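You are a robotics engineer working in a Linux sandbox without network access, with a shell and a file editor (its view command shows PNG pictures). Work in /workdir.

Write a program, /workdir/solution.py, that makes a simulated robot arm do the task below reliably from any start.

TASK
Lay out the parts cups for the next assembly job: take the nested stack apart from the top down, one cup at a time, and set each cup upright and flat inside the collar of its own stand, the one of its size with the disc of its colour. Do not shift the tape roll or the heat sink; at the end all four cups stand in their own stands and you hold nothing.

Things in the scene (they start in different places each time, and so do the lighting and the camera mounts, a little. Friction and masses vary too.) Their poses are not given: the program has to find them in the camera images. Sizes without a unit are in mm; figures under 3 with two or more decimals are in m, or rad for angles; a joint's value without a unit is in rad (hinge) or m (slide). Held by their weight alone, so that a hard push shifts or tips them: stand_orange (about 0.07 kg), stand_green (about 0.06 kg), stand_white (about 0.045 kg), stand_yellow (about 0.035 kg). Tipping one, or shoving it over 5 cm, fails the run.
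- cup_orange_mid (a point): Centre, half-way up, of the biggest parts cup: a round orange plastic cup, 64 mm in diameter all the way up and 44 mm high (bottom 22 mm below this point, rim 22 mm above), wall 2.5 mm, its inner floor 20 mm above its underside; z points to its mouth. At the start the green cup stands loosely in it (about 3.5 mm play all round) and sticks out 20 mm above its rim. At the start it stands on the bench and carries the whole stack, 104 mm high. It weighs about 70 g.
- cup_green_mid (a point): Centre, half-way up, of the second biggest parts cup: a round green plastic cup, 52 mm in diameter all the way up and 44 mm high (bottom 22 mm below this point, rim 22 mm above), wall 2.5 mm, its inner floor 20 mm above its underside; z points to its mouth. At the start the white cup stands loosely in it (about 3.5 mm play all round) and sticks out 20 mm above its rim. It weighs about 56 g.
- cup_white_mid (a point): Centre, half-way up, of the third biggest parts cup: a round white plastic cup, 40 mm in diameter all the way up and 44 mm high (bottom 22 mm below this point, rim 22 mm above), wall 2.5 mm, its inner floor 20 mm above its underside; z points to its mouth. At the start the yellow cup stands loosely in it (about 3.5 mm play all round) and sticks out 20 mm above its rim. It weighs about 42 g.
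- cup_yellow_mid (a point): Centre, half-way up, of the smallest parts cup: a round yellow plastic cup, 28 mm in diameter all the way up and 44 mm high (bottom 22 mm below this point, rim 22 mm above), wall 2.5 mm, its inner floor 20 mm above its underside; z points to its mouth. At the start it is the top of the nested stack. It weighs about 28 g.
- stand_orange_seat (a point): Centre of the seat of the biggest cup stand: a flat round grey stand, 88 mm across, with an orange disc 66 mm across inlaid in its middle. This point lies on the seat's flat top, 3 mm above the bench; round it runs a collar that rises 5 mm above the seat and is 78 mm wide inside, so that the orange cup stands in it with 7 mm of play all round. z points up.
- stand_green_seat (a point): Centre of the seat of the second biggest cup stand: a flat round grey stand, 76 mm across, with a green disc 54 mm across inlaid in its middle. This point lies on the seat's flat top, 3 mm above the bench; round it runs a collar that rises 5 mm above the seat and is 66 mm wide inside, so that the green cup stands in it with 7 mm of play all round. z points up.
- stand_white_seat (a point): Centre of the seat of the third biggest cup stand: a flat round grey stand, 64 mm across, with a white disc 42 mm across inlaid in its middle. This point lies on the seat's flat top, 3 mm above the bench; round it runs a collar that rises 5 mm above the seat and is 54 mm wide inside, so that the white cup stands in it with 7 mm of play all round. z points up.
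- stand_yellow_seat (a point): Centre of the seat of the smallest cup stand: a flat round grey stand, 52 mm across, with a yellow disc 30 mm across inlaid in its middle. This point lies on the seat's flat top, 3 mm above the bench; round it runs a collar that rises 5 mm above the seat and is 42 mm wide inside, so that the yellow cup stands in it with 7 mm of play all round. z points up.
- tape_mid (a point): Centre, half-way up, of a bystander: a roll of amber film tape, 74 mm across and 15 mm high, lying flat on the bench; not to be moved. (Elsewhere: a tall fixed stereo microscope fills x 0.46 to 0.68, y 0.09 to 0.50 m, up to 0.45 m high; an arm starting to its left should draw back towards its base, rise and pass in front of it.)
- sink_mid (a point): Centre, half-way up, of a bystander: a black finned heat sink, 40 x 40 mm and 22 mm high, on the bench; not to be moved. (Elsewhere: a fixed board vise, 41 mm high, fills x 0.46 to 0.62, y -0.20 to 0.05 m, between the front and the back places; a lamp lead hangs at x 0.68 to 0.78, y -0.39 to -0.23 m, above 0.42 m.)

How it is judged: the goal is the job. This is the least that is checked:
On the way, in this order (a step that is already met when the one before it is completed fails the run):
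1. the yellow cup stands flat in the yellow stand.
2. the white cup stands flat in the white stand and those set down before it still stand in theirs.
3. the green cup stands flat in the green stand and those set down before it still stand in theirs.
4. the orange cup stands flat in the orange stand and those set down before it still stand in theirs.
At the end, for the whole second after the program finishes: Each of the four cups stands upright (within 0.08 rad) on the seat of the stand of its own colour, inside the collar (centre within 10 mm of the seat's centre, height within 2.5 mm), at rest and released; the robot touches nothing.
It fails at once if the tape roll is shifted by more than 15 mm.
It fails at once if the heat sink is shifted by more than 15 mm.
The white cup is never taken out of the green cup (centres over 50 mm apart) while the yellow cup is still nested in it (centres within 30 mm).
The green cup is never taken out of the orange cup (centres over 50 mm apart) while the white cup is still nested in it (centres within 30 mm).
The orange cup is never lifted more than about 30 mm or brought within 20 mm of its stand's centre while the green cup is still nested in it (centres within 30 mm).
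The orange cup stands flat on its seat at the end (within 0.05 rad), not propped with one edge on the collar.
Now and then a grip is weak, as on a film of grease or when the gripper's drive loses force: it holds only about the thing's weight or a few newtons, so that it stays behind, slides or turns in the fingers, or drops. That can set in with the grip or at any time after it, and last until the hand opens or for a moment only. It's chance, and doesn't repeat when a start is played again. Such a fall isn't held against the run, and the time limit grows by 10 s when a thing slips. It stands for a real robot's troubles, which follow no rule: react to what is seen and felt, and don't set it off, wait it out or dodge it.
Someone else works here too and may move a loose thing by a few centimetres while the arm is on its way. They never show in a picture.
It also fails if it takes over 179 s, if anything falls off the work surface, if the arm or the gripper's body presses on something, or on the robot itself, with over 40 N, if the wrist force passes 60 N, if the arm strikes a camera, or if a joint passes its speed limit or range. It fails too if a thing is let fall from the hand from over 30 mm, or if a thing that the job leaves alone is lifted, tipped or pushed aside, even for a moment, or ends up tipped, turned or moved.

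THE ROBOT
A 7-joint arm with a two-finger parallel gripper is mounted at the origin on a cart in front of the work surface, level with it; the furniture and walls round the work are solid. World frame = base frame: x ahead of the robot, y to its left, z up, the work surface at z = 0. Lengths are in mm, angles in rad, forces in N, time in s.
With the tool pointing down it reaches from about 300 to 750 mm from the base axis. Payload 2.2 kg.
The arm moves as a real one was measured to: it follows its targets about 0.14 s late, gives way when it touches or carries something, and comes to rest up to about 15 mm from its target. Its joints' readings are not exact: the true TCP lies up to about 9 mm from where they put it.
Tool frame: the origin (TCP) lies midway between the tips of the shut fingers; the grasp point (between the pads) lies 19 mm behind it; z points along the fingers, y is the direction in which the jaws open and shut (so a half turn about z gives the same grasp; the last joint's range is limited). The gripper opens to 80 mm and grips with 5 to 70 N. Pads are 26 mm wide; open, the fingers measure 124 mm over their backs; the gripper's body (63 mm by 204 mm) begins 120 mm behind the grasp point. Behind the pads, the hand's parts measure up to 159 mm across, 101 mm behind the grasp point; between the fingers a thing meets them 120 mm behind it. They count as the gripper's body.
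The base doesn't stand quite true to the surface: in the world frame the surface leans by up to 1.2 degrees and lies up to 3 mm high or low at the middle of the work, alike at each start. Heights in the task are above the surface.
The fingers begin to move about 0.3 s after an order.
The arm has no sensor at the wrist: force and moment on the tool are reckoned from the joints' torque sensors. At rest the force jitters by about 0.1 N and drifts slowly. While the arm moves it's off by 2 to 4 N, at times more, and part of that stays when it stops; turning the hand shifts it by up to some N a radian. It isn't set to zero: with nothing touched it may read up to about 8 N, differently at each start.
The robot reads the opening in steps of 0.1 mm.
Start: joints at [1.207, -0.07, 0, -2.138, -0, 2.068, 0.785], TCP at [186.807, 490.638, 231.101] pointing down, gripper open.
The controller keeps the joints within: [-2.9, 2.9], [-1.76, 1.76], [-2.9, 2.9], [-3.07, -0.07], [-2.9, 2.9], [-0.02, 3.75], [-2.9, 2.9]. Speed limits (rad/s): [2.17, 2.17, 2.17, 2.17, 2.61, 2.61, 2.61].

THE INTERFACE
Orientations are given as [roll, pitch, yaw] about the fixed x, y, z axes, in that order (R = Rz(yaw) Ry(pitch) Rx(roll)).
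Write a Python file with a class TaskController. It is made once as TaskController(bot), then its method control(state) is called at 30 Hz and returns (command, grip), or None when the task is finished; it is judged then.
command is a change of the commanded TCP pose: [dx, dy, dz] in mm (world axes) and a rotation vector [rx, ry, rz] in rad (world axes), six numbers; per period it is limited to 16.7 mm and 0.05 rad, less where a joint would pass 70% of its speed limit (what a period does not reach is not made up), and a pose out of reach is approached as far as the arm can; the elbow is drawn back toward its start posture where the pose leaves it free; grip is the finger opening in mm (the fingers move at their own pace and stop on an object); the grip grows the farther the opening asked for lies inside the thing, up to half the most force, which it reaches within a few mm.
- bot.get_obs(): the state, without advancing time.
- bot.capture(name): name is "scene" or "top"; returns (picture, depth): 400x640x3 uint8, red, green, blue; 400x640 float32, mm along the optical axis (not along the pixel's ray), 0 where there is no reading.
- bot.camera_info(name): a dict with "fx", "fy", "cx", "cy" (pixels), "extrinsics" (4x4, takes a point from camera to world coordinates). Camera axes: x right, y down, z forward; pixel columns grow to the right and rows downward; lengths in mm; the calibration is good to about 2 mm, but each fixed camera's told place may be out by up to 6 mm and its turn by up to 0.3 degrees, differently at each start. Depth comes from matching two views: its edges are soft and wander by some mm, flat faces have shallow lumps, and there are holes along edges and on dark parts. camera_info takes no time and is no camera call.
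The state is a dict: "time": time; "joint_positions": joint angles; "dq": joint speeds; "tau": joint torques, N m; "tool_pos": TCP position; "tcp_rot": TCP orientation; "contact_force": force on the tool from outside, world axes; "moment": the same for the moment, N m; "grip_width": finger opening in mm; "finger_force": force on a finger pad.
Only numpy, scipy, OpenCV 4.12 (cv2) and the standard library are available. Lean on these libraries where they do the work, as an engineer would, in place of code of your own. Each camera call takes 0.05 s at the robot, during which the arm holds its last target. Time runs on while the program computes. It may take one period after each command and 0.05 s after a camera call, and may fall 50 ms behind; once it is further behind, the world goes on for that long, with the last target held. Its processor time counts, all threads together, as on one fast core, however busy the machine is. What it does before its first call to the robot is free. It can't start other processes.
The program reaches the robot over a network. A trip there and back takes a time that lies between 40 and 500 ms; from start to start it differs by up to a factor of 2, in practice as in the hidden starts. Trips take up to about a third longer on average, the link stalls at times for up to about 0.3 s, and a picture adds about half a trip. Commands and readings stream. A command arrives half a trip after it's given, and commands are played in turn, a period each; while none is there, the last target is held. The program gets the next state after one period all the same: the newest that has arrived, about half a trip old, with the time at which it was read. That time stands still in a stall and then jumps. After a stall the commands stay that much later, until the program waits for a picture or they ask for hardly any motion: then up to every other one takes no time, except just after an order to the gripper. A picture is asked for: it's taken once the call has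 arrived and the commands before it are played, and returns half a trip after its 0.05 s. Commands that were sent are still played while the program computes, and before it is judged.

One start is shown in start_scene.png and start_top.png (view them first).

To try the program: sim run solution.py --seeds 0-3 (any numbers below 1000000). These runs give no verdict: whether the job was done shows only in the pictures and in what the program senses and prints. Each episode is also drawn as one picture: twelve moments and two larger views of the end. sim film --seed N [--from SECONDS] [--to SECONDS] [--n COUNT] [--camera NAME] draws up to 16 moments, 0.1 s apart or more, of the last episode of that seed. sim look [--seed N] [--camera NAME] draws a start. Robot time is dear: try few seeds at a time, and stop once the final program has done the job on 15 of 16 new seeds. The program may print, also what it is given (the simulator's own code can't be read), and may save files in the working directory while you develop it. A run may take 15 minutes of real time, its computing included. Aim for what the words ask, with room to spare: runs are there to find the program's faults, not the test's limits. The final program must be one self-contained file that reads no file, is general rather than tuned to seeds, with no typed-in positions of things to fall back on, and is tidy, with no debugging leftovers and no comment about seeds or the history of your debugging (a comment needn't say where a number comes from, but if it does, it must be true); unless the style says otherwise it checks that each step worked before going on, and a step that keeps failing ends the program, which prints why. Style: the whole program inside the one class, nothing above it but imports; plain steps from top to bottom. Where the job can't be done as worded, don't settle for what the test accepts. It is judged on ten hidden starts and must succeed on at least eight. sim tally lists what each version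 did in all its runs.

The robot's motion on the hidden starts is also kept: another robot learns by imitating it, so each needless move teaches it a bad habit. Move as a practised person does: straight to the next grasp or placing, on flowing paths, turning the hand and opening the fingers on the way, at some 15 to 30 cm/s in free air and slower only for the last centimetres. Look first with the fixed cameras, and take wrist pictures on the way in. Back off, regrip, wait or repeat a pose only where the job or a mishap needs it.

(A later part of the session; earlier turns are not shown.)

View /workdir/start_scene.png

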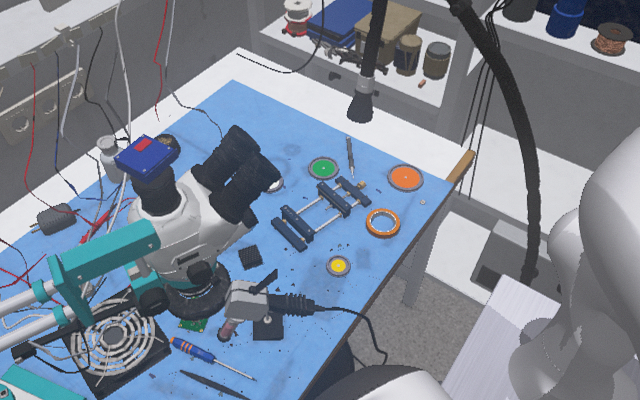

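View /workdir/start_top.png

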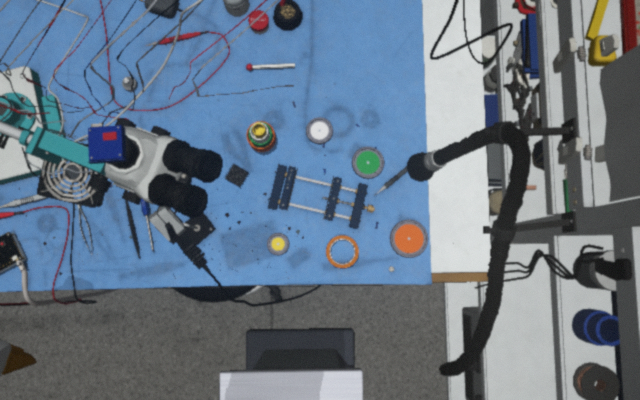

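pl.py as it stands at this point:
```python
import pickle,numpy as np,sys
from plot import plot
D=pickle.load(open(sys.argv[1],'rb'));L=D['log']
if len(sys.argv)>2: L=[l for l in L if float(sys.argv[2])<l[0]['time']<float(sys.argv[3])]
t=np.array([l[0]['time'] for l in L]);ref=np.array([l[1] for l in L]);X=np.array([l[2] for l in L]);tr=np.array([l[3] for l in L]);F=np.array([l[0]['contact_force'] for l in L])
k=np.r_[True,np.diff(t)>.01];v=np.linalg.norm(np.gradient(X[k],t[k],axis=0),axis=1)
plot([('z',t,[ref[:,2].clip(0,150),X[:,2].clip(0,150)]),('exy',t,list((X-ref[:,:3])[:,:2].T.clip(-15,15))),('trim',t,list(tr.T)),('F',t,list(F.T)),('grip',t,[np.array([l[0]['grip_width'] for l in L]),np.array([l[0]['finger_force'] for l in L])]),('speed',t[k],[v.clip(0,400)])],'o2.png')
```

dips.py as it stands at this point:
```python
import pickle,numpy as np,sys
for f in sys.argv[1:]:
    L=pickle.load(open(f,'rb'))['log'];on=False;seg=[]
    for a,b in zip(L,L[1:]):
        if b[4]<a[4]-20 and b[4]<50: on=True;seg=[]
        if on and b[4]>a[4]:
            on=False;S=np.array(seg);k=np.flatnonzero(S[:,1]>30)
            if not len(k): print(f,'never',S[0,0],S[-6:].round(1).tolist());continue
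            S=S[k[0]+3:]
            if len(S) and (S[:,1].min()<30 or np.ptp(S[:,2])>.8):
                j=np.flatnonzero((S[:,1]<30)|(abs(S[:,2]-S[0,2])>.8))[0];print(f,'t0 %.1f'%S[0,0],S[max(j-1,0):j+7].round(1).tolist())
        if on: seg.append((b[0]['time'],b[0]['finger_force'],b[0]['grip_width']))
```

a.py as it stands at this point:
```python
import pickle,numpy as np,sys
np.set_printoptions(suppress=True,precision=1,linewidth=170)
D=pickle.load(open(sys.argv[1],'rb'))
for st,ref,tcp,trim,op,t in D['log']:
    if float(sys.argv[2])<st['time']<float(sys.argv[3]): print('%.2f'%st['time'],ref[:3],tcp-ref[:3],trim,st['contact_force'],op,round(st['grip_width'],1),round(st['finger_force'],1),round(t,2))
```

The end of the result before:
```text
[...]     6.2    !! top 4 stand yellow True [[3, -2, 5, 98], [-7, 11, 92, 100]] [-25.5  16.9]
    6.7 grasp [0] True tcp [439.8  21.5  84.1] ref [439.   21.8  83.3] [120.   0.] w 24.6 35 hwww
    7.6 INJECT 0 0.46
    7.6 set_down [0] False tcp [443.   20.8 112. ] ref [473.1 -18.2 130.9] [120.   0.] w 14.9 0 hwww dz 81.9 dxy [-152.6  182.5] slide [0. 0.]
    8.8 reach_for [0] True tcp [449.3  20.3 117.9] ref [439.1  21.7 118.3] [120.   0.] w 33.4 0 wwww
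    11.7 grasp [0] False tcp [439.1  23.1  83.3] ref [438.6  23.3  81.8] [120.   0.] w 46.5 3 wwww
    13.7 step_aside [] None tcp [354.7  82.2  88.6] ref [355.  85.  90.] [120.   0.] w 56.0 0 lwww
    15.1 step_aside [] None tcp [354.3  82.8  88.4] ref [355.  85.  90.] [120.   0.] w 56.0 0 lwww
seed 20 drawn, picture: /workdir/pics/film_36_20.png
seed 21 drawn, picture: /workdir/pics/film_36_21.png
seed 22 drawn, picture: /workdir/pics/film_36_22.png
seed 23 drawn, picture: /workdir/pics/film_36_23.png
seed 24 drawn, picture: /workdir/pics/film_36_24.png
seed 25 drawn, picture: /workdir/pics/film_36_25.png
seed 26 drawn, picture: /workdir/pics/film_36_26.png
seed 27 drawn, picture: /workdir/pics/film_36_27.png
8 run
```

```bash
cd /workdir; cat > a.py <<'E'
import pickle,numpy as np,cv2
C=[('21525_2010',9,11,[425,-190,20]),('21721_2006',37,38.5,[650,-70,20]),('21649_2009',21,22,[445,-135,20]),('21824_2048',27.5,28.5,[460,0,20]),('21864_2056',12,13,[600,-114,20]),('21932_2065',20,21,[567,-200,20]),('21850_2074',13,14,[440,20,50]),('21850_2074',8,12,[440,20,70]),('21824_2048',5,7.6,[690,-70,80])]
T=[]
for f,a,b,p in C:
  D=pickle.load(open('r/%s.pkl'%f,'rb'))
  for k,(n,im,d,I,st) in enumerate(D['shots']):
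    if not a<st['time']<b: continue
    X=np.linalg.inv(I['extrinsics'])@np.r_[p,1];c=X[:2]/X[2]*I['fx']+[I['cx'],I['cy']]
    o=cv2.resize(cv2.getRectSubPix(im,(80,80),tuple(c.round()))[...,::-1],(320,320),interpolation=cv2.INTER_CUBIC);cv2.putText(o,'%s %d %s %.1f'%(f[-4:],k,n,st['time']),(2,15),0,.6,(0,0,255),2);T.append(o)
while len(T)%6: T.append(T[0]*0)
cv2.imwrite('o.png',np.vstack([np.hstack(T[i:i+6]) for i in range(0,len(T),6)]))
E
python3 a.py; sed -i "s/print('%.2f'%st/print('%.2f'%st/" a.py; python3 pl.py r/21824_2048.pkl 4 9; python3 dips.py r/*
```

View /workdir/o.png

View /workdir/o2.png

```text
r/21525_2010.pkl t0 7.1 [[8.2, 35.0, 24.5], [8.3, 9.3, 25.9], [8.3, 0.4, 28.0], [8.3, 0.0, 29.5], [8.4, 0.0, 30.3], [8.4, 0.0, 30.6], [8.4, 0.0, 30.8], [8.5, 0.0, 30.9]]
r/21525_2010.pkl never 13.5167 [[14.2, 0.0, 32.8], [14.2, 0.1, 29.5], [14.3, 0.0, 26.2], [14.3, 1.8, 22.8], [14.4, 8.8, 19.6], [14.4, 18.0, 16.5]]
r/21636_2005.pkl t0 19.0 [[20.2, 35.0, 36.7], [20.3, 3.5, 38.4], [20.3, 0.0, 40.5], [20.4, 0.0, 41.8], [20.4, 0.0, 42.4], [20.4, 0.0, 42.7], [20.5, 0.0, 42.8], [20.5, 0.0, 42.8]]
r/21649_2009.pkl t0 17.5 [[18.9, 35.0, 36.6], [19.0, 21.5, 37.2], [19.0, 8.6, 38.0], [19.0, 0.3, 40.1], [19.1, 0.0, 42.1], [19.1, 0.0, 42.6], [19.1, 0.0, 42.8], [19.2, 0.0, 42.9]]
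r/21721_2006.pkl t0 8.6 [[8.7, 35.1, 24.6], [8.7, 19.6, 23.8], [8.7, 10.9, 24.8], [8.8, 3.6, 26.1], [8.8, 2.3, 26.4], [8.8, 2.2, 26.5], [8.9, 2.1, 26.5], [8.9, 2.1, 26.5]]
r/21721_2006.pkl t0 33.8 [[35.9, 35.0, 47.2], [35.9, 18.9, 48.2], [35.9, 3.2, 50.1], [36.0, 0.0, 52.4], [36.0, 0.0, 53.7], [36.0, 0.0, 54.3], [36.1, 0.0, 54.6], [36.1, 0.0, 54.8]]
r/21824_2048.pkl never 6.5833 [[7.1, 0.0, 50.5], [7.2, 0.0, 46.8], [7.2, 0.0, 46.0], [7.2, 0.2, 41.9], [7.3, 5.6, 37.0], [7.3, 10.9, 36.3]]
r/21824_2048.pkl t0 24.5 [[26.1, 35.0, 36.6], [26.2, 9.2, 37.4], [26.2, 1.3, 38.8], [26.2, 0.0, 40.9], [26.3, 0.0, 42.1], [26.3, 0.0, 42.5], [26.3, 0.0, 42.8], [26.4, 0.0, 42.9]]
r/21824_2048.pkl never 31.7417 [[32.5, 0.0, 46.5], [32.5, 0.0, 44.0], [32.6, 0.0, 39.8], [32.6, 0.0, 37.4], [32.6, 0.0, 33.2], [32.6, 0.0, 30.7]]
r/21824_2048.pkl never 39.35 [[40.1, 0.0, 47.4], [40.1, 0.0, 43.1], [40.1, 0.0, 39.8], [40.2, 0.0, 37.4], [40.2, 0.0, 34.0], [40.2, 0.0, 30.7]]
r/21824_2048.pkl never 46.975 [[47.7, 0.0, 47.4], [47.7, 0.0, 44.0], [47.8, 0.0, 39.8], [47.8, 0.0, 36.6], [47.8, 0.0, 33.2], [47.9, 0.0, 30.7]]
r/21824_2048.pkl never 55.975 [[56.9, 0.0, 46.5], [57.0, 0.0, 43.1], [57.0, 0.0, 40.7], [57.0, 0.0, 35.7], [57.1, 0.0, 32.3], [57.1, 0.0, 29.0]]
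r/21850_2074.pkl t0 6.8 [[6.8, 35.0, 24.6], [6.9, 10.8, 24.8], [6.9, 4.4, 26.0], [7.0, 1.2, 26.6], [7.0, 0.8, 26.7], [7.0, 0.8, 26.7], [7.1, 0.7, 26.7], [7.1, 0.7, 26.7]]
r/21850_2074.pkl never 10.175 [[10.7, 0.2, 51.3], [10.8, 0.1, 47.6], [10.8, 0.3, 45.1], [10.8, 0.3, 43.5], [10.9, 2.2, 37.9], [10.9, 15.9, 34.6]]
r/21864_2056.pkl t0 9.0 [[10.4, 35.0, 24.3], [10.4, 5.8, 25.7], [10.5, 0.0, 27.9], [10.5, 0.0, 29.4], [10.5, 0.0, 30.1], [10.6, 0.0, 30.5], [10.6, 0.0, 30.7], [10.6, 0.0, 30.9]]
r/21864_2056.pkl never 17.125 [[17.6, 0.0, 56.0], [17.7, 0.0, 54.8], [17.7, 0.0, 52.6], [17.7, 0.1, 51.3], [17.7, 0.0, 49.8], [17.8, 12.4, 43.6]]
r/21864_2056.pkl never 23.5917 [[24.3, 0.0, 40.3], [24.3, 0.0, 36.2], [24.4, 0.0, 33.6], [24.4, 0.1, 30.3], [24.4, 0.3, 27.0], [24.5, 13.8, 22.9]]
r/21864_2056.pkl never 33.175 [[33.9, 0.0, 40.3], [33.9, 0.0, 37.0], [34.0, 0.0, 33.6], [34.0, 0.0, 30.3], [34.0, 0.0, 27.0], [34.1, 5.4, 23.7]]
r/21864_2056.pkl never 40.3417 [[41.1, 0.0, 37.0], [41.1, 0.0, 34.5], [41.1, 0.0, 31.2], [41.2, 0.1, 27.0], [41.2, 1.6, 24.5], [41.2, 13.9, 22.1]]
r/21932_2065.pkl t0 17.2 [[18.3, 35.0, 36.9], [18.4, 28.3, 37.2], [18.4, 8.0, 38.3], [18.4, 0.3, 40.3], [18.4, 0.0, 41.7], [18.5, 0.0, 42.3], [18.5, 0.0, 42.5], [18.5, 0.0, 42.7]]
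```

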